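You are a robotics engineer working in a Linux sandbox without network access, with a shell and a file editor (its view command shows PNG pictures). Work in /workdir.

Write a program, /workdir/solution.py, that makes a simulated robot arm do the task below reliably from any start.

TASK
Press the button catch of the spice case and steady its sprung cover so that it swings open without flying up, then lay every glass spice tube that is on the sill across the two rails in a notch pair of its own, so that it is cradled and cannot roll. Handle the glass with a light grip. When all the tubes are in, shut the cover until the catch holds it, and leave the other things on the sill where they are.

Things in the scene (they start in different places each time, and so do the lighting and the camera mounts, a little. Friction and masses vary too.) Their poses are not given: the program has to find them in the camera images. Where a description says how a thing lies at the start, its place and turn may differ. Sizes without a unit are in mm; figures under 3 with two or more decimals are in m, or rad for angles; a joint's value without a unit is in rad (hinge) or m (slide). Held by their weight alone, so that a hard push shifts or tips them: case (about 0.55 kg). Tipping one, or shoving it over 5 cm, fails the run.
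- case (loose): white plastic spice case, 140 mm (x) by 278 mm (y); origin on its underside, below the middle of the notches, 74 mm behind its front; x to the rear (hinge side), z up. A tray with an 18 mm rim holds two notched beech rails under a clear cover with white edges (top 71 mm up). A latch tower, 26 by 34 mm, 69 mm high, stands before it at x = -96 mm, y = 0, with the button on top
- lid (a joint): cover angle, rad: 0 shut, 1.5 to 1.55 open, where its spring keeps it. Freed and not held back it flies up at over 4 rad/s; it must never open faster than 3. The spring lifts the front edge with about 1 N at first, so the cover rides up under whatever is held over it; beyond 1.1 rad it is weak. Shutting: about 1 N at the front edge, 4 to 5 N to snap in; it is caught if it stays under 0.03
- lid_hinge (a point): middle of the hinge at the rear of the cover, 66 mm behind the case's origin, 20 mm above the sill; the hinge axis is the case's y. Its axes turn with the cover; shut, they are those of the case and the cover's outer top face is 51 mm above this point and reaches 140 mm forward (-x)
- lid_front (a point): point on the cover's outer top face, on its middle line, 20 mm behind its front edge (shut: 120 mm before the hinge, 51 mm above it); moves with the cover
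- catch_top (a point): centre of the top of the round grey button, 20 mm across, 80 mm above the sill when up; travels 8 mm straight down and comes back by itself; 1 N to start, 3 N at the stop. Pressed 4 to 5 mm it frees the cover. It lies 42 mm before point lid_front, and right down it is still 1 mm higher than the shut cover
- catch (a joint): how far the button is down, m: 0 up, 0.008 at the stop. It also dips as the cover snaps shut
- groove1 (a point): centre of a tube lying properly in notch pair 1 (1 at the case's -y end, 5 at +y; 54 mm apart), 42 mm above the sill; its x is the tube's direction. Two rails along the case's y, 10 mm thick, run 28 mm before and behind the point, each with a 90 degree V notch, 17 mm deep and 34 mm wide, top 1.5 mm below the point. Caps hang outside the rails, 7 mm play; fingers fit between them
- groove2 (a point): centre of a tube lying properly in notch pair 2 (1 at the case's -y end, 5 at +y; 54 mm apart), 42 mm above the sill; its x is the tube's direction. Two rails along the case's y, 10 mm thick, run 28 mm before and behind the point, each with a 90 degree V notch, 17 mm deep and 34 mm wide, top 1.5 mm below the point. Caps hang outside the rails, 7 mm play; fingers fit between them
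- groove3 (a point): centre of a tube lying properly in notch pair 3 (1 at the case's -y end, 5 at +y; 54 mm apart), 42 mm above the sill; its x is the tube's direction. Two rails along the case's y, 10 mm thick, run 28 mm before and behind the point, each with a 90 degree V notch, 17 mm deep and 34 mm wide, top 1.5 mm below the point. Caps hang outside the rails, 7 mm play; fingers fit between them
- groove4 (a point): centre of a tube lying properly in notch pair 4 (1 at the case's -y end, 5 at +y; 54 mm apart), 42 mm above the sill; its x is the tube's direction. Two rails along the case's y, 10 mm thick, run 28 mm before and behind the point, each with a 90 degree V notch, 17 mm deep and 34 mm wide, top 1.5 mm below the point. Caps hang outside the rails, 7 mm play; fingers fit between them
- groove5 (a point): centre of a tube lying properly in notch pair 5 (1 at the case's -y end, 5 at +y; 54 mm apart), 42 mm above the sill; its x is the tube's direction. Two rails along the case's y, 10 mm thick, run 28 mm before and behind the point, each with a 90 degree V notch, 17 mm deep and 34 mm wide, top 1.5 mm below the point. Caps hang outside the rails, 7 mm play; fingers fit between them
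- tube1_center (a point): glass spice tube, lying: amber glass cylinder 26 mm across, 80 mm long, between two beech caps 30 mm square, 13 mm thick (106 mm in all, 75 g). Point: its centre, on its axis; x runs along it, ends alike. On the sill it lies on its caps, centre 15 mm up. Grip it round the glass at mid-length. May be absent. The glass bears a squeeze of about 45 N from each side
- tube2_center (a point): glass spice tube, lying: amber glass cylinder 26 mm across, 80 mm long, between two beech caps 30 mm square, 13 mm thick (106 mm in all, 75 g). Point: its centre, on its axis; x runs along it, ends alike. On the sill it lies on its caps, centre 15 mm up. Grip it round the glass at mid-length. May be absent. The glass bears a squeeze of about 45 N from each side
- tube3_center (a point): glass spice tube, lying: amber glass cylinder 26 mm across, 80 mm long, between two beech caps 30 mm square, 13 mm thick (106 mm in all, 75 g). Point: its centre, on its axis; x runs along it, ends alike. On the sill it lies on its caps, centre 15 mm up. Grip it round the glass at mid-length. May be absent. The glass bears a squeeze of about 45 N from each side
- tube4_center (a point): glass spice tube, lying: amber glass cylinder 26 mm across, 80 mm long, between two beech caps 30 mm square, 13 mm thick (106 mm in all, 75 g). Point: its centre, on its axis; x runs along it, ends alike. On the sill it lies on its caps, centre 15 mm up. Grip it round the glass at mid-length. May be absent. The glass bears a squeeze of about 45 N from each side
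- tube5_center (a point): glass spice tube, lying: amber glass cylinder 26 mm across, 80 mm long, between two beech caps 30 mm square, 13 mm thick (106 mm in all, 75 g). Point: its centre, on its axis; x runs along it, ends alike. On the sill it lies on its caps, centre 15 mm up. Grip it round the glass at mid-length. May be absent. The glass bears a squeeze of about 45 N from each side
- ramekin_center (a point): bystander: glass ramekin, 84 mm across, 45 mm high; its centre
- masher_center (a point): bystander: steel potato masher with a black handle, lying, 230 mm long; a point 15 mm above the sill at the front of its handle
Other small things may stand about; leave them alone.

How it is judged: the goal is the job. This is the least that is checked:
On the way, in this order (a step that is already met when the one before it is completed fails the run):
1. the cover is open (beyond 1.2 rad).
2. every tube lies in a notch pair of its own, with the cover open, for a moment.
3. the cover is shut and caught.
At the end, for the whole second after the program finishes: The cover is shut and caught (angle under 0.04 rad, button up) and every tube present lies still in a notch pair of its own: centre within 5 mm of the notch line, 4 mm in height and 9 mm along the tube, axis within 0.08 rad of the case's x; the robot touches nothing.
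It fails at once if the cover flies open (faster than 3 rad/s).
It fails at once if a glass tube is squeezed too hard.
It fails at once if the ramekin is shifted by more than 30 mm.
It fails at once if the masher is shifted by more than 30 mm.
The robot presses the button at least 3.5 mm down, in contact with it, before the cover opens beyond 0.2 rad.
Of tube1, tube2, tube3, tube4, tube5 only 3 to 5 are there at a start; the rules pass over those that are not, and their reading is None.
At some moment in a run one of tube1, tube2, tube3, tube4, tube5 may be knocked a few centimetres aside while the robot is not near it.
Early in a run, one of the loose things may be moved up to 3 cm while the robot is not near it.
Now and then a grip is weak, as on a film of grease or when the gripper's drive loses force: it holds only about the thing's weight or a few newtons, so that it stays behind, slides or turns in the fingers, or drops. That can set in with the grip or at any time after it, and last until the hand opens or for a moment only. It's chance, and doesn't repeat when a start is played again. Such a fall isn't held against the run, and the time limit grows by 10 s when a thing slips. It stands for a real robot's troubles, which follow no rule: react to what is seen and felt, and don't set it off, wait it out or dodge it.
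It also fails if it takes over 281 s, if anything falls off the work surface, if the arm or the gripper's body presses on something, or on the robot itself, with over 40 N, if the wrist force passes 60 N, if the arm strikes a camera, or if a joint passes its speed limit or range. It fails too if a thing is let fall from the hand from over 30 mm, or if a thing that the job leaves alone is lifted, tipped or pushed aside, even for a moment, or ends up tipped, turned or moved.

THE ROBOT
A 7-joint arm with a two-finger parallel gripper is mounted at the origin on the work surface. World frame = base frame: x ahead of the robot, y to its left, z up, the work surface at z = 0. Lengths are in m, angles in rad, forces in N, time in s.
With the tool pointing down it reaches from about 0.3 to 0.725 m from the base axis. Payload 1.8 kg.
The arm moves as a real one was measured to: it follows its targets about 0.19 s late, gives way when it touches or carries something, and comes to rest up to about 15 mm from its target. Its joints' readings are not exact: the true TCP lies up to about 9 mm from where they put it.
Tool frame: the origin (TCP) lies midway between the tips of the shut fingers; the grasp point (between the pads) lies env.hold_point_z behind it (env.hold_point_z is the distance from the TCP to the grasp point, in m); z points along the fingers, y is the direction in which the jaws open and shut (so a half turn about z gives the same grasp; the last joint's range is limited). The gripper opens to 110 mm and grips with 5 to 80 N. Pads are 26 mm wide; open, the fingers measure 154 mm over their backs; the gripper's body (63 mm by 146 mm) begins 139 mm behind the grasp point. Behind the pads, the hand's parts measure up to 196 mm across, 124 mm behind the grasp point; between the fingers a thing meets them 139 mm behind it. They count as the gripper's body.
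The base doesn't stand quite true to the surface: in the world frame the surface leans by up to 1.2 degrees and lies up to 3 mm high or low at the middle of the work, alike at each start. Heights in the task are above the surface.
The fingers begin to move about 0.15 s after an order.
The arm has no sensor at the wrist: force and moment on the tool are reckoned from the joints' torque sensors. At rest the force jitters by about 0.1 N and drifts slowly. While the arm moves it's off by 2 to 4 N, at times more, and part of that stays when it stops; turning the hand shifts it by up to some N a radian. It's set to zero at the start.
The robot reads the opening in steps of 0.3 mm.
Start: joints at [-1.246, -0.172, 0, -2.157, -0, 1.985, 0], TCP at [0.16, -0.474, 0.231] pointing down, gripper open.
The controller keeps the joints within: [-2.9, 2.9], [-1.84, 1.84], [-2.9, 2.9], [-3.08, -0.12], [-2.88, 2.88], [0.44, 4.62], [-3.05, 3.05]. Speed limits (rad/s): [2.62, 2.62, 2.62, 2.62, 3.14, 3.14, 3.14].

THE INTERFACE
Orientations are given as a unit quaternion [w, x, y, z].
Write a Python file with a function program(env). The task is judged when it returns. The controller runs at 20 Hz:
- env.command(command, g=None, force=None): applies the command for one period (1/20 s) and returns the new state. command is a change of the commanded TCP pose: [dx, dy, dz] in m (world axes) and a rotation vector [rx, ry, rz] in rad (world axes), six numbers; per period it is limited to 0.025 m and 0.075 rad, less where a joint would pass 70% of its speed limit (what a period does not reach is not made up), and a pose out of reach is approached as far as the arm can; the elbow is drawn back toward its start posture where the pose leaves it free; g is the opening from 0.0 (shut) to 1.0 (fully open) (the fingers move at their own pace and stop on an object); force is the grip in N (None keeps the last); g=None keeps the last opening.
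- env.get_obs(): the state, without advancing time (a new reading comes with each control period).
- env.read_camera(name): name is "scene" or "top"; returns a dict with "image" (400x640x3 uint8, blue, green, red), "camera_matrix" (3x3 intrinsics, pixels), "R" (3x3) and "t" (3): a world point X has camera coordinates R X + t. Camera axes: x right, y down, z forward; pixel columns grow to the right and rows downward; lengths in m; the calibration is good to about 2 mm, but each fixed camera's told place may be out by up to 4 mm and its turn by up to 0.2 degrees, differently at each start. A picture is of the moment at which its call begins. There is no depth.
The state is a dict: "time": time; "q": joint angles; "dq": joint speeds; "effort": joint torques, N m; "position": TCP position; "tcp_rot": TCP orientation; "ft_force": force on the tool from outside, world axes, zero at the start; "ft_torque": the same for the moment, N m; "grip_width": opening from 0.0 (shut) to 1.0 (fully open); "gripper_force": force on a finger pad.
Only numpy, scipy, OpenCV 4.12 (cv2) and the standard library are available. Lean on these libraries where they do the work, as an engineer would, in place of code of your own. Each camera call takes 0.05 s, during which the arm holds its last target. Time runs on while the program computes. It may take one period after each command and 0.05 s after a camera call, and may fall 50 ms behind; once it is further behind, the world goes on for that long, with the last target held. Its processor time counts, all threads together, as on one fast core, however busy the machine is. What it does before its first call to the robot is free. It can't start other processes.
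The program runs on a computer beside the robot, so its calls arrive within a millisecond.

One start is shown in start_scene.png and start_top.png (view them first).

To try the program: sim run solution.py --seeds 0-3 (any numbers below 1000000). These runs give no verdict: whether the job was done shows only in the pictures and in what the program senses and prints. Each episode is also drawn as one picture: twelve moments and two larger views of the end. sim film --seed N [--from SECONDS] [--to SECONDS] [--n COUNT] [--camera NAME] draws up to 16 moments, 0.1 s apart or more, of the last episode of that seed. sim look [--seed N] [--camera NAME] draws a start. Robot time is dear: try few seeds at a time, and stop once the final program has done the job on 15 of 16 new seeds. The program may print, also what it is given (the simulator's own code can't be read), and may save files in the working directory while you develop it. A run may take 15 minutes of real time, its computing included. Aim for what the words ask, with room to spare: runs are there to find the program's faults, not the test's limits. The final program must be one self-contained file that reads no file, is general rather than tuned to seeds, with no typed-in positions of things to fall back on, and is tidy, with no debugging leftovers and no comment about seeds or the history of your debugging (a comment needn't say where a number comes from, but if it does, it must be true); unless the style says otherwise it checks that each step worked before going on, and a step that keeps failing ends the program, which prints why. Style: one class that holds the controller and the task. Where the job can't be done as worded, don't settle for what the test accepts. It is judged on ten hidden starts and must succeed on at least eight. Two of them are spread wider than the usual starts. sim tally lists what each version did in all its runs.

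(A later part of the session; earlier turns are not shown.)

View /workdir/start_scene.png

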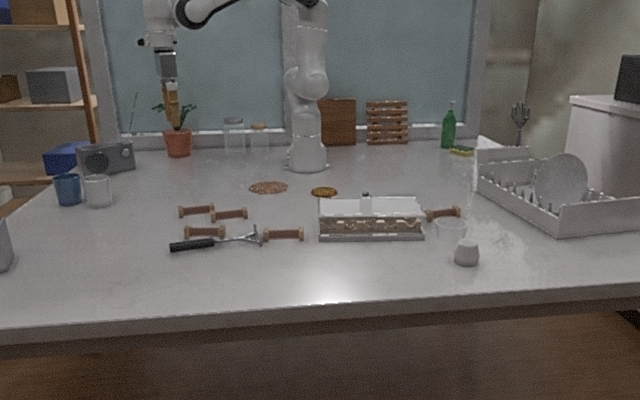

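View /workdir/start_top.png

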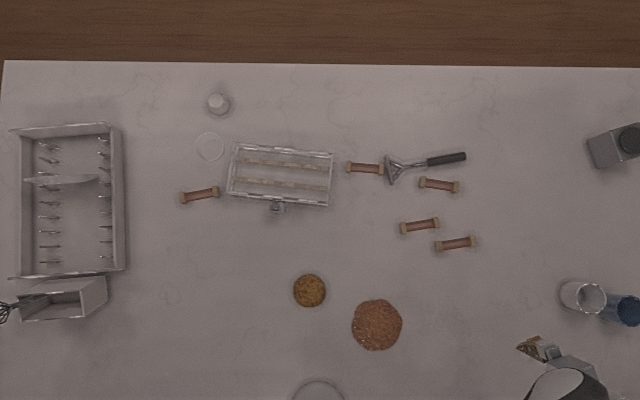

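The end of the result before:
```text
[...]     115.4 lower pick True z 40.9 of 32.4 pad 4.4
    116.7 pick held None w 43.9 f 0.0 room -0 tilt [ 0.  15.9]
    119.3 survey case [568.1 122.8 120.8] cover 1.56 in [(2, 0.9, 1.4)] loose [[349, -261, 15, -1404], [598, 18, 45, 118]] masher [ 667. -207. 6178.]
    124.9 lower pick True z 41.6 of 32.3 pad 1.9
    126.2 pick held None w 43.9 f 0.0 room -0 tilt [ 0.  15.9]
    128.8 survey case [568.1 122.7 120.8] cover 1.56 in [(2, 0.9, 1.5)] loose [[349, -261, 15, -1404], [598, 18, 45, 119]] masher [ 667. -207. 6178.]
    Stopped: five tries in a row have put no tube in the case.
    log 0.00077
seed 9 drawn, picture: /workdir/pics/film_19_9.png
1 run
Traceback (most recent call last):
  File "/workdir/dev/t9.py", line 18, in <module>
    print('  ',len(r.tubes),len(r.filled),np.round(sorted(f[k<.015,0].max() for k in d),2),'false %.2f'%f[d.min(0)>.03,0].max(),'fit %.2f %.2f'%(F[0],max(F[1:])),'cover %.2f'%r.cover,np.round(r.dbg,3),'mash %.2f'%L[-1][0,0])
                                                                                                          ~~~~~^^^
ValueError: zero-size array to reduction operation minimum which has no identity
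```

```bash
cd /workdir; PYTHONPATH=dev python3 - <<'E'
from ed import *
rep("merit = min(room, .009) - cost\n","merit = min(room, .009) - 3 * max(.004 - room, 0) - cost\n")
rep("""            if elbow_bend(np.r_[pose[:2], top, pose[3:]]) < .5:
""","""            if (elbow_bend(np.r_[pose[:2], top, pose[3:]]) < .5
                    or any(np.linalg.norm(pose[:2] - place) < .006 for place in self.blocked)):
""")
rep("'a tube lies out of reach'","'no grasp of a tube is within reach and free'")
rep("""                self.rise(TRAVEL_Z, .1)
                return None""","""                self.blocked.append(grasp.pose[:2])
                self.rise(TRAVEL_Z, .1)
                return None""")
rep("        self.tube_count = 0\n","        self.tube_count = 0\n        self.blocked = []       # places where the fingers met something on the way down to a tube\n")
rep("""        x, _, z = to_local(hand, grasp.tube[:3])""","""        self.blocked.clear()
        x, _, z = to_local(hand, grasp.tube[:3])""")
save()
E
sed -i "s/r.filled=top\['filled'\];/r.filled=top['filled'];r.tube_count=9;/" dev/t9.py; OMP_NUM_THREADS=1 python3 dev/t9.py | awk '{print $1,$2}' | paste -sd'|'
cat solution.py dev/fault.py dev/hooks.py > dev/trialf.py; sim run dev/trialf.py --seeds 9
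```

```text
data/run_0.00077.pkl |3 0|3 0|3 1|3 1|3 1|3 1|3 1|3 1|data/run_0.00315.pkl |5 0|5 0|5 1|5 1|5 2|5 3|5 4|5 5|5 5|data/run_0.00350.pkl |4 0|4 0|4 0|4 1|4 2|4 3|4 4|4 4|data/run_0.00993.pkl |5 0|5 0|5 0|5 1|5 2|5 3|5 4|5 5|5 5|data/run_0.01156.pkl |4 0|4 0|4 0|4 0|4 1|4 2|4 3|4 4|4 4|data/run_0.01164.pkl |5 0|5 0|5 1|6 2|5 3|5 4|5 5|5 5|data/run_0.01283.pkl |4 0|4 0|4 0|4 1|4 2|4 3|4 4|4 4|data/run_0.01778.pkl |5 0|5 0|5 1|5 2|5 3|5 4|5 4|5 4|5 5|5 5|data/run_0.03022.pkl |5 0|5 0|5 0|5 1|5 2|5 3|5 4|5 4
seed 9: ran (219.77 s, 2.62 s of it while the program computed)
  peaks (forces smoothed over 0.04 s; joint_speed as a share of its limit): {'wrist_N': 11.4, 'joint_speed': 0.49}
  printed:
    0.3 survey case [571.9 122.6 110.1] cover 0.00 in [] loose [[354, -259, 15, -1405], [509, -299, 15, -668], [544, -421, 15, 876]] masher [ 672. -204. 6178.]
    6.9 lower calibrate True z 4.0 of -20.0 pad 0.6
    15.0 lower calibrate True z 1.1 of -20.0 pad 0.8
    23.0 lower calibrate True z -3.9 of -20.0 pad 3.8
    24.2 calibrate (array([-0.6,  1.7,  5.4, -5.4, 12.7, -1.4,  0. , -3. , -0.5,  0.5,  0.5, -2.2, -0.2, -0.8,  8. , -6.4, -0.9]), 3, 3)
    27.1 survey case [566.6 121.4 109.1] cover 0.00 in [] loose [[349, -261, 15, -1407], [503, -301, 15, -667], [539, -422, 15, 879]] masher [ 667. -207. 6178.]
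    34.0 lower open_cover True z 71.3 of 64.0 pad 3.4
    45.4 survey case [567.5 121.9 108. ] cover 1.56 in [] loose [[349, -261, 15, -1407], [452, -257, 15, -670], [539, -422, 15, 878]] masher [ 667. -207. 6178.]
    55.1 pick held [ 0.6 13.2 -3.1] w 23.4 f 15.0 room 48 tilt [0. 0.]
    56.7 inspect [ 0.6 13.2 -3.1] fit [-1.2 -0.4 -1.6  1.   0.7] 0.01
    63.1 lower lay_down False z 28.6 of 25.8 pad 15.0
    67.3 survey case [567.6 121.7 108.3] cover 1.56 in [(2, 1.5, 1.0)] loose [[349, -261, 15, -1404], [538, -422, 15, 877]] masher [ 667. -207. 6178.]
    78.0 pick held [ 0.5 13.1 -1.5] w 23.4 f 15.0 room 151 tilt [0. 0.]
    79.6 inspect [ 0.5 13.1 -1.5] fit [ 1.1 -0.1  0.1  1.   0.8] 0.03
    INJECT shifted release
    85.6 lower lay_down True z 36.2 of 25.9 pad 17.3
    89.8 survey case [568.3 122.2 121.3] cover 1.56 in [(2, 0.9, 1.8)] loose [[349, -261, 15, -1405], [598, 18, 45, 120]] masher [ 667. -207. 6178.]
    98.5 pick held [12.6 13.  -3. ] w 23.4 f 15.0 room 6 tilt [ 0.  15.9]
    103.3 inspect [ 12.6  13.  117.2] fit [  1.8  -3.1 200.2   0.9   3.4] 0.03
    109.5 lower lay_down False z 1.4 of -2.4 pad 15.2
    111.5 set_aside 
    113.5 survey case [570.4 123.6 142.1] cover 1.56 in [(2, 0.6, 0.9)] loose [[349, -261, 15, -1405], [438, -115, 15, -10]] masher [ 667. -207. 6178.]
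    123.2 pick held [ 0.3 13.1 -2. ] w 23.4 f 15.0 room 112 tilt [0. 0.]
    124.4 inspect [ 0.3 13.1 -2. ] fit [-2.1 -2.2  2.1  1.3  2.6] 0.01
    131.0 lower lay_down False z 29.1 of 25.9 pad 15.0
    135.2 survey case [570.4 123.9 142.6] cover 1.56 in [(0, 0.4, 0.5), (2, 0.5, 0.7)] loose [[438, -115, 15, -9]] masher [ 667. -207. 6178.]
    144.4 pick held [ 0.6 13.2 -2.7] w 23.4 f 15.0 room 85 tilt [0. 0.]
    146.9 inspect [ 0.6 13.2 -2.7] fit [-0.3 -1.8  7.9  1.3  2.4] 0.01
    INJECT drop
    154.2 survey case [570.3 123.9 143.7] cover 1.56 in [(0, 0.3, 0.4), (2, 0.5, 0.6)] loose [[534, 227, 45, 119]] masher [ 667. -207. 6178.]
    163.6 pick held [-19.2  12.9  -2.6] w 23.4 f 15.0 room 9 tilt [  0.  -17.8]
    168.4 inspect [-19.2  12.9  -2.6] fit [ 1.2 -1.2  7.5  0.8  4.1] 0.02
    174.7 lower lay_down True z 8.3 of -1.0 pad 15.0
    176.7 set_aside 
    178.8 survey case [570.4 123.6 142.3] cover 1.56 in [(0, 0.4, 0.6), (2, 0.5, 0.9)] loose [[444, -119, 15, -42]] masher [ 667. -207. 6178.]
    187.9 pick held [ 0.7 13.2 -3.3] w 23.4 f 15.0 room 82 tilt [0. 0.]
    190.4 inspect [ 0.7 13.2 -3.3] fit [ 1.  -1.6 -0.6  1.5  2. ] 0.01
    196.8 lower lay_down False z 28.7 of 25.8 pad 15.0
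    201.1 survey case [570.4 124.  141.3] cover 1.56 in [(0, 0.5, 0.3), (2, 0.6, 0.5), (4, 2.6, -0.0)] loose [] masher [ 667. -207. 6178.]
    213.3 lower shut_cover True z 69.8 of 56.0 pad 5.7
    218.1 survey case [571.3 124.2 143.5] cover 0.00 in [(0, 0.3, 0.8), (2, 0.5, 0.8), (4, 1.7, 0.2)] loose [] masher [ 667. -207. 6178.]
    Done: 3 of 3 tubes lie in notches, the cover is shut.
    log 0.00077
seed 9 drawn, picture: /workdir/pics/film_20_9.png
1 run
```

```bash
cd /workdir; OMP_NUM_THREADS=1 python3 dev/t9.py 0.01164 | sed -n 5p; sed -i "s/r.filled=top\['filled'\]$/r.filled=top['filled'];r.tube_count=9/" dev/t3.py; python3 dev/t3.py 0.01164 3
```

```text
   6 2 [0.66 0.76 0.77 0.79 0.79 0.79] false 0.73 fit 0.22 0.17 cover 1.56 [0.057 0.146] mash 0.84
1.5600000000000003 [array([ 0.647,  0.024,  0.042, -0.166,  0.   ,  0.   ]), array([ 0.562,  0.325,  0.015,  1.358,  0.   , -0.   ]), array([ 0.485, -0.229,  0.015,  0.451,  0.   , -0.   ]), array([ 0.403, -0.306,  0.015,  1.053,  0.   , -0.   ]), array([ 0.629, -0.083,  0.042, -0.161,  0.   ,  0.   ]), array([ 0.626,  0.116,  0.056,  1.398,  0.   , -0.   ])]
```

```bash
cd /workdir; PYTHONPATH=dev python3 - <<'E'
from ed import *
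rep("""            short = len(tubes) < self.tube_count
            if score < (.58 if lenient and short else .66) or (self.filled and not short):
""","""            if score < (.58 if lenient else .66) or len(tubes) == (self.tube_count or len(GROOVES_Y)):
""")
rep("if lenient or crossed < 2 or not self.filled:","if lenient or crossed < 2:")
rep("""        self.tube_count = len(self.tubes)
        self.calibrate()
        self.look()
        self.tube_count = len(self.tubes)
        if not self.tubes:
""","""        seen_at_start = len(self.loose)
        self.calibrate()
        self.look()
        self.tube_count = max(seen_at_start, len(self.loose))
        if not self.tube_count:
""")
rep("""        if self.fit_case(top, tubes) > .25:""","""        if not self.tube_count:         # at the start the case is empty
            tubes = [tube for tube in tubes if not over_rails(tube)]
        if self.fit_case(top, tubes) > .25:""")
save()
E
awk 'length>105{print FILENAME": "FNR": "length}' solution.py; sed -n 85,1000p solution.py
```

```text
solution.py: 227: 106
solution.py: 514: 112
solution.py: 701: 108
solution.py: 780: 112
solution.py: 829: 116
solution.py: 832: 120
solution.py: 837: 114
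solution.py: 838: 112
solution.py: 854: 113
solution.py: 855: 107

def kinematics(q):
    """TCP position, tool rotation and Jacobian in the base frame."""
    frame, axes, origins = np.eye(4), [], []
    for (a, d, quarter), angle in zip(LINKS, q):
        ca, sa, c, s = 1 - abs(quarter), quarter, np.cos(angle), np.sin(angle)
        frame = frame @ np.array([[c, -s, 0, a], [s * ca, c * ca, -sa, -sa * d],
                                  [s * sa, c * sa, ca, ca * d], [0, 0, 0, 1]])
        axes.append(frame[:3, 2])
        origins.append(frame[:3, 3])
    tcp = frame[:3, 3] + TOOL_LENGTH * frame[:3, 2]
    return tcp, frame[:3, :3], np.vstack([np.cross(axes, tcp - origins).T, np.transpose(axes)])


def elbow_bend(pose):
    """The angle between upper arm and forearm that a hand pose needs; 0 is at full stretch."""
    x, y, along = (to_sill(pose, (0, 0, TOOL_LENGTH)) - (0, 0, LINKS[0][1])) @ rotation(pose)
    span = np.hypot(np.hypot(x, y) - LINKS[6][0], along)
    upper, fore = np.hypot(LINKS[2][1], LINKS[3][0]), np.hypot(*LINKS[4][:2])
    return np.arccos(np.clip((span ** 2 - upper ** 2 - fore ** 2) / (2 * upper * fore), -1, 1))


class SpiceCaseRobot:
    """The arm's servo, the two cameras and the task."""

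    def __init__(self, env):
        cv2.setNumThreads(1)
        self.env = env
        self.errors = np.zeros(len(ERROR_SIZES))
        self.sightings, self.touches = [], []
        self.state = env.get_obs()
        self.sent = kinematics(self.state['q'])[:2]
        self.integral = np.zeros(6)
        self.opening = FULL_OPENING
        self.lag = np.zeros(6)
        self.hold_here()
        self.case = self.masher = self.scene = self.room = None
        self.cover = 0.
        self.tubes, self.loose, self.filled = [], [], set()
        self.tube_count = 0
        self.blocked = []       # places where the fingers met something on the way down to a tube

    # ------------------------------------------------------------------ frames

    @staticmethod
    def sill_frame(errors):
        """Origin and axes of the sill frame in the base frame."""
        height, lean_x, lean_y = errors[13:16]
        axes = Rotation.from_rotvec([lean_y, -lean_x, 0]).as_matrix()
        return np.array([0, 0, height - .5 * lean_x]), axes

    def hand(self, q=None, errors=None):
        """True TCP position and tool rotation in the sill frame."""
        q = self.state['q'] if q is None else q
        errors = self.errors if errors is None else errors
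        origin, axes = self.sill_frame(errors)
        tcp, rot, _ = kinematics(q + errors[:7])
        return (tcp - origin) @ axes, axes.T @ rot

    def hand_pose(self):
        tcp, rot = self.hand()
        return np.r_[tcp, Rotation.from_matrix(rot * [1, -1, -1]).as_euler('ZXY')]

    def projection(self, view, errors=None):
        """The 3x4 matrix from the sill frame to a view's pixels."""
        errors = self.errors if errors is None else errors
        origin, axes = self.sill_frame(errors)
        centre, rot = -view.R.T @ view.t, view.R
        if view.name == 'top':
            centre = centre + errors[7:10]
            rot = rot @ Rotation.from_rotvec(errors[10:13]).as_matrix()
        return view.K @ rot @ np.c_[axes, origin - centre]

    @staticmethod
    def project(matrix, points):
        pixels = points @ matrix[:, :3].T + matrix[:, 3]
        return pixels[..., :2] / pixels[..., 2:]

    def raised(self, view, point, z):
        """The point at height z that a view sees in line with the given one."""
        matrix = self.projection(view)
        eye = -np.linalg.solve(matrix[:, :3], matrix[:, 3])
        return eye + (point - eye) * (eye[2] - z) / (eye[2] - point[2])

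    # ------------------------------------------------------------------ servo

    @property
    def width(self):
        return self.state['grip_width'] * FULL_OPENING

    @property
    def pad_force(self):
        return self.state['gripper_force']

    def hold_here(self):
        """Make the present pose the reference, so that the arm stops pushing."""
        self.pose = self.hand_pose()
        self.recent = deque([(self.pose[:3], hand_rotation(self.pose))] * (LAG_PERIODS + 1),
                            LAG_PERIODS + 1)

    def step(self, pose):
        """One period of following a pose: PID on the delayed reference, plus joint friction."""
        def gap(a, b):
            return np.r_[a[0] - b[0], turn_between(a[1], b[1])]

        self.pose = np.array(pose, float)
        self.recent.append((self.pose[:3], hand_rotation(self.pose)))
        past, (tcp, rot) = self.recent, self.hand()
        read_tcp, read_rot, jacobian = kinematics(self.state['q'])
        self.lag = gap(past[0], (tcp, rot))
        self.integral += KI * PERIOD * np.clip(self.lag, -INTEGRAL_CLIP, INTEGRAL_CLIP)
        damping = gap(past[1], past[0]) / PERIOD - jacobian @ self.state['dq']
        joint_speeds = np.linalg.pinv(jacobian) @ (gap(past[3], past[2]) / PERIOD + 4 * self.lag)
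        at_wrist = jacobian.copy()
        at_wrist[:3] -= np.cross(jacobian[3:].T, .29 * read_rot[:, 2]).T
        stiffness = JOINT_STIFFNESS + at_wrist.T @ WRIST_STIFFNESS @ at_wrist
        friction = np.linalg.solve(stiffness, FRICTION_OFFSET * np.tanh(joint_speeds / .02))
        lead = (gap(past[-1], (tcp, rot)) + KP * self.lag + self.integral + KD * damping
                + jacobian @ friction)
        axes = self.sill_frame(self.errors)[1]
        target = (read_tcp + axes @ lead[:3],
                  Rotation.from_rotvec(axes @ lead[3:]).as_matrix() @ read_rot)
        change = gap(target, self.sent)
        change /= max(1, np.linalg.norm(change[:3]) / .024, np.linalg.norm(change[3:]) / .072)
        self.sent = (self.sent[0] + change[:3],
                     Rotation.from_rotvec(change[3:]).as_matrix() @ self.sent[1])
        self.state = self.env.command(change, self.opening / FULL_OPENING, GRIP_FORCE)

    def wait(self, seconds):
        for _ in range(round(seconds / PERIOD)):
            self.step(self.pose)

    @staticmethod
    def ease(seconds):
        """Shares of a path, one per period, starting and ending at rest."""
        count = int(seconds / PERIOD) + 2
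        return (1 - np.cos(np.pi * np.arange(1, count + 1) / count)) / 2

    def move(self, pose, speed=.42):
        start, change = self.pose, np.array(pose) - self.pose
        length, angle = np.linalg.norm(change[:3]), np.linalg.norm(change[3:])
        elbow = abs(elbow_bend(start + change) - elbow_bend(start))
        for share in self.ease(max(1.57 * length / speed, 1.4 * angle, 1.6 * elbow, np.sqrt(9 * length))):
            self.step(start + share * change)
            if np.linalg.norm(self.lag[:3]) > .045:
                raise RuntimeError('the arm is held up on its way')

    def settle(self, tolerance=.0015):
        self.wait(LAG_PERIODS * PERIOD)
        calm = 0
        for _ in range(80):
            self.step(self.pose)
            close = (np.linalg.norm(self.lag[:3]) < tolerance
                     and np.linalg.norm(self.lag[3:]) < 8 * tolerance)
            calm = calm + 1 if close else 0
            if calm == 3:
                return
        if np.linalg.norm(self.lag[:3]) > .004 + tolerance:
            raise RuntimeError('the arm does not reach its target')

    def lower(self, z, speed, force=np.inf, stall=.0045, slant=(0, 0)):
        """Go down to z, moving by slant in x and y for each metre of descent.

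        Returns True if a finger's force or a stall ended it sooner.
        """
        integral, heights = self.integral.copy(), deque(maxlen=4)
        pace, periods_there = 0, 0
        while periods_there < 8:
            pace = min(pace + speed / 8, speed)
            height = max(self.pose[2] - pace * PERIOD, z)
            periods_there += height == z
            xy = self.pose[:2] + np.multiply(slant, self.pose[2] - height)
            self.step(np.r_[xy, height, self.pose[3:]])
            heights.append(self.state['position'][2])
            if self.pad_force > force or (self.lag[2] < -stall and heights[0] - heights[-1] < .001):
                self.integral = integral
                self.hold_here()
                return True
        return False

    def rise(self, z, speed=.25):
        self.move(np.r_[self.pose[:2], z, self.pose[3:]], speed)

    def travel(self, pose):
        """Move at travel height, over the top of the cover if that stands in the way."""
        pose = np.array(pose, float)
        if self.cover > .2:
            body = self.hand_points(max(self.width, self.opening))
            if self.holding():
                body = np.vstack([body, lattice((-TUBE_HALF, 0, TUBE_HALF), (-.02, .02), (0, .03))])
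            swept = np.vstack([to_sill(p, body) for p in np.linspace(self.pose, pose, 25)])
            if self.clearance(swept, [self.cover_box(self.cover)]) < .02:
                self.rise(OVER_COVER_Z)
                self.move(np.r_[pose[:2], OVER_COVER_Z, pose[3:]])
                self.settle(.004)
        self.move(pose)

    # ------------------------------------------------------------------ shapes

    @staticmethod
    def finger_solids(width):
        """Corners of the two wedge-shaped fingers, in the frame of a hand pose."""
        outline = [(t, z) for z, t in FINGER[:5]] + [(0, z) for z in FINGER[[0, 3, 4], 0]]
        return np.array([[(x, side * (width / 2 + t), z) for t, z in outline
                          for x in (-PAD_HALF, PAD_HALF)] for side in (-1, 1)])

    @staticmethod
    def hand_points(width):
        """Points on the fingers and the underside of the gripper's body."""
        fingers = [(x, side * (width / 2 + share * np.interp(z, *FINGER.T)), z)
                   for x, side, share, z in product((-PAD_HALF, 0, PAD_HALF), (-1, 1), (0, .5, 1),
                                                    np.arange(0, .158, .008))]
        return np.vstack([fingers, lattice(np.linspace(-.032, .032, 5),
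                                           np.linspace(-.073, .073, 9), (.158, .18))])

    @staticmethod
    def tube_points(tube):
        """Points along the edges of the box round a tube."""
        return to_sill(tube, lattice(np.linspace(-TUBE_HALF, TUBE_HALF, 15), (-CAP_HALF, 0, CAP_HALF),
                                     (-CAP_HALF, CAP_HALF)))

    @staticmethod
    def tube_layers(tube):
        """The glass and the caps of a tube, each as a list of convex solids."""
        glass = np.array([(x, GLASS_RADIUS * np.cos(a), GLASS_RADIUS * np.sin(a))
                          for x in (-GLASS_HALF, GLASS_HALF) for a in np.arange(12) * np.pi / 6])
        cap = lattice((GLASS_HALF, TUBE_HALF), (-CAP_HALF, CAP_HALF), (-CAP_HALF, CAP_HALF))
        return [[to_sill(tube, glass)], [to_sill(tube, cap), to_sill(tube, -cap)]]

    @staticmethod
    def rail_solids(case):
        """Each rail as a bar and six teeth."""
        solids, root = [], RAIL_TOP - NOTCH_DEPTH
        for x in (-RAIL_X, RAIL_X):
            faces = (x - .005, x + .005)
            solids.append(lattice(faces, (-RAIL_HALF, RAIL_HALF), (FLOOR_Z, root)))
            for y in .054 * np.arange(-2.5, 3):
                tooth = np.vstack([lattice(faces, (y - .027, y + .027), (FLOOR_Z, root)),
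                                   lattice(faces, (y - .01, y + .01), [RAIL_TOP])])
                solids.append(np.clip(tooth, [-1, -RAIL_HALF, 0], [1, RAIL_HALF, 1]))
        return [to_sill(case, solid) for solid in solids]

    def hinge_pose(self, angle):
        return np.r_[to_sill(self.case, HINGE), self.case[3], 0, angle]

    def cover_box(self, angle):
        """A box is (pose, lowest corner, highest corner)."""
        return self.hinge_pose(angle), (-COVER_LENGTH, -CASE_HALF, 0), (0, CASE_HALF, COVER_HEIGHT)

    @staticmethod
    def tube_box(tube):
        half = np.array([TUBE_HALF, CAP_HALF, CAP_HALF + .001])
        return tube, -half, half

    def obstacles(self, cover, but):
        """Boxes round everything that is known on the sill, but for one tube."""
        boxes = [self.cover_box(cover), (self.case, (-.109, -.017, 0), (-.083, .017, BUTTON[2]))]
        for x0, x1, top in ((CASE_FRONT, CASE_FRONT + .003, RIM_Z), (.063, HINGE[0], RIM_Z),
                            (-.033, -.023, RAIL_TOP), (.023, .033, RAIL_TOP)):
            boxes.append((self.case, (x0, -CASE_HALF, 0), (x1, CASE_HALF, top)))
        for y in (-CASE_HALF, CASE_HALF - .003):
            boxes.append((self.case, (CASE_FRONT, y, 0), (HINGE[0], y + .003, RIM_Z)))
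        boxes += [self.tube_box(tube) for tube in self.tubes if tube is not but]
        if self.masher is not None:
            boxes += [(self.masher, (-.007, -.046, 0), (.007, .046, .048)),
                      (self.masher, (0, -.028, 0), (.045, .028, .03)),
                      (self.masher, (0, -.014, 0), (.232, .014, .03))]
        return boxes

    @staticmethod
    def clearance(points, boxes):
        """Least distance from the points to the boxes; negative if one lies inside."""
        least = np.inf
        for pose, low, high in boxes:
            local = to_local(pose, points)
            beyond = np.maximum(low - local, local - high)
            distance = np.linalg.norm(np.maximum(beyond, 0), axis=1) + np.minimum(beyond.max(1), 0)
            least = min(least, distance.min())
        return least

    def resting_pose(self, tube):
        """The tube with the height and slope it would have, laid on whatever is below it."""
        along = np.arange(-TUBE_HALF, TUBE_HALF + .001, .002)
        u, v = np.meshgrid(along, np.linspace(-.012, .012, 13), indexing='ij')
        level = np.r_[tube[:4], 0, 0]
        x, y, _ = np.moveaxis(to_local(self.case, to_sill(level, np.dstack([u, v, 0 * u]))), -1, 0)
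        inside = np.minimum(np.minimum(x - CASE_FRONT, HINGE[0] - x), CASE_HALF - abs(y))
        ground = np.select([inside > .003, inside > 0], [FLOOR_Z, RIM_Z], 0)
        notch = RAIL_TOP - np.maximum(NOTCH_DEPTH - abs(y[..., None] - GROOVES_Y).min(-1), 0)
        ground = np.where((inside > 0) & (abs(abs(x) - RAIL_X) < .005), notch, ground)
        below = np.where(abs(u) > GLASS_HALF, CAP_HALF, np.sqrt(GLASS_RADIUS ** 2 - v ** 2))
        slopes = np.linspace(-.6, .6, 61)
        heights = ((ground + below).max(1) - slopes[:, None] * along).max(1)
        best = np.argmin(heights + .002 * abs(slopes))
        return np.r_[tube[:2], heights[best], tube[3], 0, -np.arctan(slopes[best])]

    # ------------------------------------------------------------------ image tools

    def photograph(self, name, frames=2):
        shots = [self.env.read_camera(name) for _ in range(frames)]
        self.state = self.env.get_obs()
        return self.make_view(name, shots)

    @staticmethod
    def make_view(name, shots):
        """A view holds 'warm' (wood, amber and the fingers; blind to shadows), 'dark' and more."""
< truncated lines 317-626 >
...good]
        result = least_squares(lambda x: design @ x - offsets[good], np.zeros(3), loss='cauchy', f_scale=.3)
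        if np.median(abs(result.fun)) > .5:
            return False
        pixel = self.project(matrix, to_sill(hand, (0, 0, .03))) + shift + result.x[:2]
        self.sightings.append((view, self.state['q'], pixel))
        return True

    def solve_errors(self):
        """Estimate joint offsets, camera error and the sill's plane from sightings and touches."""
        def misfit(x):
            errors, rows = x * ERROR_SIZES, [x]
            for view, q, pixel in self.sightings:
                tcp, rot = self.hand(q, errors)
                point = tcp - (.03 + errors[16]) * rot[:, 2]
                rows.append((self.project(self.projection(view, errors), point) - pixel) / .3)
            for q in self.touches:
                tcp, rot = self.hand(q, errors)
                rows.append([(tcp[2] - PAD_HALF * abs(rot[2, 0])) / .0004])
            return np.concatenate(rows)

        self.errors = least_squares(misfit, self.errors / ERROR_SIZES).x * ERROR_SIZES

    def calibrate(self):
        """At three free places, show the fingers to the top camera and then touch the sill."""
        spots = []
        for wish in ((.42, .3), (.38, -.32), (.64, -.1)):
            spots.append(self.free_spot(wish, .06, spots))
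        for x, y in sorted(spots, key=lambda spot: spot[1]):
            for lean in (.68, .85):
                self.opening = .044
                self.move((x, y, .14, -np.pi / 2, 0, np.copysign(lean - abs(y) / 1.1, -y)))
                self.settle(.004)
                self.wait(.2)
                if self.sight_fingers():
                    break
            self.opening = 0
            self.move((x, y, .1, -np.pi / 2, 0, 0))
            if (not self.lower(.02, .07, .3, .02) and self.lower(-.02, .02, .3)
                    and self.pad_force > .3 and self.pose[2] < .014):
                self.touches.append(self.state['q'])
            self.rise(.14)
            self.solve_errors()
        if len(self.sightings) < 2 or len(self.touches) < 2:
            raise RuntimeError('the hand could not be calibrated against the camera and the sill')

    # ------------------------------------------------------------------ the cover

    def steadying_pose(self, angle, width, roll, gap=0.):
        """Hand pose, jaws along the case's x, with the far finger's tip on the cover's top."""
        tip = to_sill(self.hinge_pose(angle), (-STEADY_RADIUS, 0, COVER_HEIGHT + gap))
        pose = np.r_[tip, self.case[3] - np.pi / 2, roll, 0]
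        return np.r_[to_sill(pose, (0, -width / 2, 0)), pose[3:]]

    def open_cover(self):
        """Press the button with the near finger and let the cover ride up under the far one."""
        width = HINGE[0] - STEADY_RADIUS - BUTTON[0] - .001
        for attempt in range(4):
            self.clear_cover_side()
            # The far finger hangs a little low, so that the freed cover has hardly any run-up.
            self.opening = width
            press = self.steadying_pose(0, width, -.03)
            self.travel(np.r_[press[:2], TRAVEL_Z, press[3:]])
            self.settle(.003)
            tubes = [self.tube_points(tube) for tube in self.loose
                     if self.clearance(tube[None, :3], [self.cover_box(COVER_OPEN)]) < .13]
            if attempt == 0 and self.has_moved([np.vstack(self.rail_solids(self.case))] + tubes):
                self.look()
                continue
            self.rise(BUTTON[2] + .009, .06)
            self.settle()
            self.lower(BUTTON[2] - .016, .01, 3, .007)
            # Turn about the pressing fingertip, so that the cover clears the catch first.
            pivot = np.r_[to_sill(self.pose, (0, -width / 2, 0)), press[3:]]
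            for share in self.ease(1):
                pivot[4] = press[4] + share * (.2 - press[4])
                self.step(np.r_[to_sill(pivot, (0, width / 2, 0)), pivot[3:]])
            self.move(self.steadying_pose(.15, width, .2), .04)
            for angle in .15 + (1.56 - .15) * self.ease(4.5):
                self.opening = np.interp(angle, (.2, .6), (width, .1))
                self.step(self.steadying_pose(angle, self.opening, .2, np.interp(angle, (1.3, 1.56), (0, .01))))
            self.wait(.3)
            self.rise(OVER_COVER_Z, .15)
            self.move(np.r_[to_sill(self.case, (-.08, 0, OVER_COVER_Z)), self.pose[3], 0, 0])
            self.look()
            if self.cover > 1.2:
                return
        raise RuntimeError('the cover does not open')

    def shut_cover(self):
        """Draw the cover down with the far finger, snap it in and feel whether it stays."""
        self.opening = .1
        start = self.steadying_pose(1.56, self.opening, .2, .014)
        self.travel(np.r_[to_sill(self.case, (-.08, 0, OVER_COVER_Z)), start[3:]])
        self.move(np.r_[start[:2], OVER_COVER_Z, start[3:]], .25)
        self.settle(.003)
        self.move(start, .1)
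        for angle in 1.56 + (.1 - 1.56) * self.ease(4.5):
            self.step(self.steadying_pose(angle, self.opening, np.interp(angle, (.2, .8), (0, .2)),
                                          np.interp(angle, (1.3, 1.56), (0, .014))))
        # The last stretch follows the cover's arc as well, or the finger would drag the case.
        slant, ajar = -rotation(self.case)[:2, 0] * COVER_HEIGHT / STEADY_RADIUS, self.pose
        for force in (5, 7, 10):
            self.lower(HINGE[2] + COVER_HEIGHT - .015, .015, force, .02, slant)
            self.move(ajar, .025)
            self.wait(.5)
            if self.pad_force < .1:
                break
        else:
            raise RuntimeError('the catch does not hold the cover')
        self.rise(TRAVEL_Z, .1)
        self.cover = 0.
        self.look()
        if self.cover > .2:
            raise RuntimeError('the cover is not shut')

    # ------------------------------------------------------------------ the tubes

    def plan_grasp(self, tube, cover):
        """The plainest grasp with room on its way down, or else the one with the most room."""
        boxes, best = self.obstacles(cover, tube), None
        near = [box for box in boxes if self.clearance(tube[None, :3], [box]) < .2]
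        heading = half_turn_wrap(tube[3])
        slope = tube[5] * np.cos(heading - tube[3])
        top = OVER_COVER_Z if cover > .2 else TRAVEL_Z

        def cost_of(opening, roll, pitch, shift):
            """What a grasp's awkwardness is worth in room."""
            regrasp = cover > .2 and (abs(shift) > HOLD_SHIFT or abs(pitch) > HOLD_PITCH)
            return .35 * (.044 - opening) + .012 * abs(roll) + .025 * abs(pitch) + .25 * abs(shift) + .006 * regrasp

        options = sorted((cost_of(*option), *option) for option in product(
            (.044, .037), (0, -.15, .15, -.3, .3), (0, -.15, .15, -.35, .35), (0, -.005, .005, -.012, .012, -.02, .02)))
        bodies = {opening: self.hand_points(opening) for opening in (.044, .037)}
        for cost, opening, roll, pitch, shift in options:
            if best and .009 - cost <= best.merit:
                break
            pose = np.r_[to_sill(np.r_[tube[:3], heading, 0, slope], (shift, 0, 0)), heading, roll, pitch + slope]
            lowest = to_sill(pose, lattice((-PAD_HALF, PAD_HALF), (-opening / 2, opening / 2), [0]))[:, 2].min()
            pose[:3] = to_sill(pose, (0, 0, -min(.012, lowest - .0025)))
            if (elbow_bend(np.r_[pose[:2], top, pose[3:]]) < .5
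                    or any(np.linalg.norm(pose[:2] - place) < .006 for place in self.blocked)):
                continue
            points = to_sill(pose, bodies[opening])
            room = self.clearance(np.vstack([points + (0, 0, z) for z in (0, .02, .05, .09, .14)]), near)
            merit = min(room, .009) - 3 * max(.004 - room, 0) - cost
            if best is None or merit > best.merit:
                best = SimpleNamespace(tube=tube, pose=pose, opening=opening, room=room, merit=merit)
        if best is None:
            raise RuntimeError('no grasp of a tube is within reach and free')
        return best

    def way_out(self, grasp):
        """The first part of a lift: up, and away from whatever lies close to the tube."""
        body = np.vstack([to_sill(grasp.pose, self.hand_points(2 * GLASS_RADIUS)), self.tube_points(grasp.tube)])
        near = [box for box in self.obstacles(self.cover, grasp.tube) if self.clearance(body, [box]) < .05]

        def merit(lift):
            path = [lift * .25, lift * .5, lift, lift + (0, 0, .05), lift + (0, 0, .1)]
            rooms = [min(self.clearance(body + shift, near), .008) for shift in path]
            return sum(rooms) - .2 * np.linalg.norm(lift[:2])

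        lifts = [np.array([0, 0, .04])]
        if grasp.tube[2] < CAP_HALF + .002 and merit(lifts[0]) < .038:
            lifts += [np.array([drift * np.cos(a), drift * np.sin(a), .04])
                      for drift in (.008, .02, .04) for a in np.arange(8) * np.pi / 4]
        return max(lifts, key=merit)

    def holding(self):
        return .018 < self.width < .032

    def release(self):
        self.opening = .04
        self.wait(.4)
        self.rise(self.pose[2] + .025, .07)
        self.rise(TRAVEL_Z)

    def pick(self, grasp, check_place):
        """Take a tube. Returns its pose in the hand's frame, or None if it did not come up."""
        self.opening, lift = grasp.opening, self.way_out(grasp)
        self.travel(np.r_[grasp.pose[:2], TRAVEL_Z, grasp.pose[3:]])
        self.settle(.004)
        if check_place and self.has_moved([self.tube_points(grasp.tube)]):
            return None
        self.rise(grasp.pose[2] + .036, .15)
        self.settle()
        if self.lower(grasp.pose[2], .035, .5):
            if self.pose[2] > grasp.pose[2] + .005:
                self.blocked.append(grasp.pose[:2])
                self.rise(TRAVEL_Z, .1)
                return None
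            self.rise(self.pose[2] + .002)
        self.settle()
        hand = self.hand_pose()
        self.opening = 0
        self.wait(.5)
        if not self.holding():
            self.release()
            return None
        self.move(self.pose + np.r_[lift, 0, 0, 0], .06)
        self.rise(TRAVEL_Z)
        if not self.holding():
            return None
        self.blocked.clear()
        x, _, z = to_local(hand, grasp.tube[:3])
        axis = rotation(grasp.tube)[:, 0] @ rotation(hand)
        return np.array([x, 0, z, 0, 0, -np.arctan(axis[2] / axis[0])])

    def inspect(self, held):
        """Show the held tube side-on to the scene camera, against a plain background."""
        spots = lattice(np.arange(.36, .54, .02), np.arange(-.34, .35, .02), [TRAVEL_Z])
        spots = spots[to_local(self.case, spots)[:, 0] < -.07]
        u, v = self.project(self.projection(self.scene), spots + (0, 0, .022)).T
        coloured = cv2.blur((self.scene.warm - .07).clip(0, .15), (53, 31))
        detour = sum(np.linalg.norm(spots - end[:3], axis=1) for end in (self.pose, self.case))
        spot = spots[np.argmin(detour + 40 * map_coordinates(coloured, [v, u], order=1))]
        self.travel(np.r_[spot, np.copysign(max(abs(self.pose[3]), 1.3), self.pose[3]), 0, 0])
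        self.wait(.5)
        return self.measure_hold(self.photograph('scene', 3), held)

    def measure_hold(self, view, held):
        """How the tube sits in the fingers; as it was taken, if the picture is unclear."""
        hand, fingers = self.hand_pose(), self.finger_solids(self.width)
        far, near = fingers if hand[3] < 0 else fingers[::-1]

        def tube(x):
            return held + [x[0], 0, x[1], 0, 0, x[2]]

        def layers(x):
            (glass,), caps = self.tube_layers(tube(x))
            shifted = hand + [0, x[3], x[4], 0, 0, 0]       # takes up the scene camera's error
            return [[to_sill(shifted, solid)] for solid in (far, glass, *caps, near)]

        focus = [to_sill(hand, lattice((-.058, .058), [0], (0, .026))),
                 to_sill(hand, lattice((-PAD_HALF, PAD_HALF), (-.03, .03), (0, .04)))]
        x, misfit = self.fit(view, layers, (.01, .003, .3, .006, .006), focus=focus)
        noise = np.array([.004, .004, .08])                 # what shading alone can feign
        return tube(x[:3] - x[:3].clip(-noise, noise)) if misfit < .15 else held

    def lay_down(self, held, target):
        """Lower the held tube to a level pose until it is borne. Returns how high it ended."""
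        pose = np.r_[target[:4], 0, np.clip(-held[5], -.4, .4)]
        pose[:3] = to_sill(pose, -held[:3])
        self.move(np.r_[pose[:2], TRAVEL_Z, pose[3:]], .2)
        self.rise(pose[2] + .028, .15)
        self.settle()
        if not self.holding():
            return np.inf
        self.lower(pose[2] - .003, .025)
        self.hold_here()
        return self.pose[2] - pose[2]

    def set_aside(self, held):
        """Put the held tube down on a free part of the sill."""
        spot = self.free_spot(to_sill(self.case, (-.15, -.2, 0))[:2], .085)
        target = np.r_[spot, CAP_HALF, 0, 0, 0]
        self.travel(np.r_[spot, TRAVEL_Z, 0, 0, 0])
        self.lay_down(held, target)
        self.release()

    def stow(self, held):
        """Lay the held tube in a free notch pair, or on the sill if it sits badly in the hand."""
        y = GROOVES_Y[next(i for i in GROOVE_ORDER if i not in self.filled)]
        for _ in range(2):
            held = self.inspect(held)
            if not self.holding():
                return
            if abs(held[0]) > HOLD_SHIFT or abs(held[5]) > HOLD_PITCH:
                break
            self.travel(np.r_[to_sill(self.case, (-.04, y, TRAVEL_Z)), self.case[3], 0, 0])
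            if self.lay_down(held, np.r_[to_sill(self.case, (0, y, GROOVE_Z)), self.case[3:]]) < .005:
                self.release()
                return
            self.rise(TRAVEL_Z, .15)
            if not self.holding():
                return
        self.set_aside(held)

    def clear_cover_side(self):
        """Move away any tube that the open cover would strike or put out of the hand's reach."""
        def hemmed_in(tube):
            above = np.vstack([self.tube_points(tube) + (0, 0, z) for z in (0, .03, .08)])
            if self.clearance(above, [self.cover_box(COVER_OPEN)]) < .006:
                return True
            room = self.plan_grasp(tube, COVER_OPEN).room
            return room < .004 and self.plan_grasp(tube, 0).room > room + .002

        for _ in range(4):
            tube = next(filter(hemmed_in, self.loose), None)
            if tube is None:
                return
            held = self.pick(self.plan_grasp(tube, 0), False)
            if held is not None:
                self.set_aside(held)
            self.look()
        raise RuntimeError('a tube cannot be moved out of the way of the cover')

    def stow_tubes(self):
        failures = 0
        while self.loose:
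            if self.cover < 1.2:
```

```bash
cd /workdir; cat > dev/t10.py <<'E'
from off import *
sc=SpiceCaseRobot.make_view('scene',cap['scene']);ims=[]
for s in range(2,62):
    r=robot();img=cv2.imread(f'data/look/top_{s}.png');v=r.make_view('top',[dict(cap['top'][0],image=img)]);r.survey(v,sc)
    g=cv2.GaussianBlur(v.grey,(0,0),.7);ln=abs(g-cv2.medianBlur(g,5)).clip(0,.025)
    a=np.arange(36)*np.pi/18;pat=np.vstack([np.c_[R*np.cos(a),R*np.sin(a),a*0+k] for R,k in((.041,1),(.05,0),(.018,0))])
    c=np.zeros(MAP_SHAPE,bool);c[100:300,60:460]=1
    f=r.search([r.plan_view(v,ln,.045)],[.002],pat,c,np.zeros(1))
    grey=cv2.GaussianBlur(v.grey,(0,0),.8);rel=r.plan_view(v,cv2.morphologyEx(grey,cv2.MORPH_GRADIENT,np.ones((3,3)))/grey,0)>.075
    cols=np.where(rel[110:200,455:].mean(0)>.6)[0];y=MAP_ORIGIN[1]+(455+cols.min())*MAP_CELL if len(cols) else 9
    print(s,'ram %.2f'%f[0,0],f[0,1:3].round(2),'d %.0f'%(1e3*min(np.hypot(*(t[:2]-f[0,1:3])) for t in r.tubes)),'rack %.3f gap %.0f'%(y,1e3*(y-max(t[1] for t in r.tubes))))
E
OMP_NUM_THREADS=1 python3 dev/t10.py | paste - -
```

```text
2 ram 0.72 [0.79 0.22] d 266 rack 0.565 gap 174	3 ram 0.73 [0.78 0.18] d 186 rack 0.523 gap 209
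4 ram 0.62 [0.73 0.2 ] d 324 rack 0.533 gap 104	5 ram 0.61 [0.76 0.27] d 163 rack 0.547 gap 188
6 ram 0.69 [0.72 0.28] d 497 rack 0.565 gap 677	7 ram 0.71 [0.81 0.18] d 478 rack 0.533 gap 762
8 ram 0.75 [0.78 0.25] d 299 rack 0.575 gap 128	9 ram 0.78 [0.76 0.24] d 587 rack 0.553 gap 806
10 ram 0.74 [0.86 0.21] d 329 rack 0.560 gap 126	11 ram 0.76 [0.76 0.18] d 199 rack 0.527 gap 114
12 ram 0.61 [0.75 0.4 ] d 297 rack 0.537 gap 136	13 ram 0.52 [0.73 0.22] d 153 rack 0.545 gap 202
14 ram 0.44 [0.62 0.29] d 166 rack 0.563 gap 121	15 ram 0.57 [0.76 0.19] d 359 rack 0.520 gap 78
16 ram 0.67 [0.86 0.08] d 409 rack 0.515 gap 223	17 ram 0.80 [0.76 0.2 ] d 293 rack 0.537 gap 104
18 ram 0.73 [0.76 0.22] d 179 rack 0.530 gap 219	19 ram 0.70 [0.72 0.28] d 291 rack 0.565 gap 282
20 ram 0.75 [0.8  0.22] d 341 rack 0.572 gap 189	21 ram 0.64 [0.75 0.28] d 509 rack 0.590 gap 780
22 ram 0.72 [0.76 0.2 ] d 354 rack 0.545 gap 143	23 ram 0.64 [0.78 0.26] d 300 rack 0.547 gap 79
24 ram 0.78 [0.76 0.17] d 300 rack 0.535 gap 159	25 ram 0.63 [0.82 0.17] d 398 rack 0.535 gap 746
26 ram 0.76 [0.79 0.17] d 420 rack 0.543 gap 74	27 ram 0.74 [0.76 0.18] d 179 rack 0.535 gap 268
28 ram 0.60 [0.8  0.19] d 348 rack 0.530 gap 234	29 ram 0.79 [0.79 0.17] d 422 rack 0.535 gap 731
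30 ram 0.63 [0.85 0.15] d 440 rack 0.545 gap 156	31 ram 0.71 [0.76 0.25] d 316 rack 0.572 gap 162
32 ram 0.69 [0.76 0.27] d 433 rack 0.560 gap 628	33 ram 0.80 [0.81 0.18] d 314 rack 0.545 gap 200
34 ram 0.64 [0.79 0.18] d 272 rack 0.550 gap 213	35 ram 0.73 [0.8  0.21] d 358 rack 0.557 gap 105
36 ram 0.68 [0.77 0.27] d 523 rack 0.585 gap 822	37 ram 0.72 [0.78 0.17] d 398 rack 0.540 gap 747
38 ram 0.77 [0.76 0.25] d 278 rack 0.535 gap 183	39 ram 0.63 [0.82 0.19] d 350 rack 0.560 gap 110
40 ram 0.65 [0.75 0.22] d 530 rack 0.533 gap 755	41 ram 0.62 [0.79 0.2 ] d 426 rack 0.565 gap 105
42 ram 0.69 [0.8  0.23] d 354 rack 0.580 gap 220	43 ram 0.70 [0.74 0.18] d 324 rack 0.557 gap 156
44 ram 0.76 [0.77 0.23] d 391 rack 0.553 gap 96	45 ram 0.74 [0.79 0.19] d 420 rack 0.545 gap 632
46 ram 0.78 [0.77 0.28] d 250 rack 0.547 gap 153	47 ram 0.77 [0.82 0.19] d 386 rack 0.550 gap 102
48 ram 0.72 [0.8  0.15] d 229 rack 0.540 gap 267	49 ram 0.72 [0.77 0.16] d 229 rack 0.537 gap 271
50 ram 0.67 [0.76 0.26] d 346 rack 0.568 gap 79	51 ram 0.66 [0.8 0.2] d 281 rack 0.555 gap 272
52 ram 0.81 [0.71 0.27] d 441 rack 0.570 gap 696	53 ram 0.62 [0.82 0.24] d 382 rack 0.582 gap 89
54 ram 0.71 [0.74 0.2 ] d 228 rack 0.557 gap 237	55 ram 0.71 [0.79 0.21] d 368 rack 0.545 gap 123
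56 ram 0.84 [0.73 0.29] d 237 rack 0.553 gap 152	57 ram 0.58 [0.75 0.27] d 288 rack 0.535 gap 90
58 ram 0.52 [0.72 0.18] d 207 rack 0.510 gap 163	59 ram 0.68 [0.81 0.23] d 262 rack 0.582 gap 195
60 ram 0.61 [0.82 0.21] d 485 rack 0.550 gap 762	61 ram 0.63 [0.79 0.21] d 399 rack 0.513 gap -2
```

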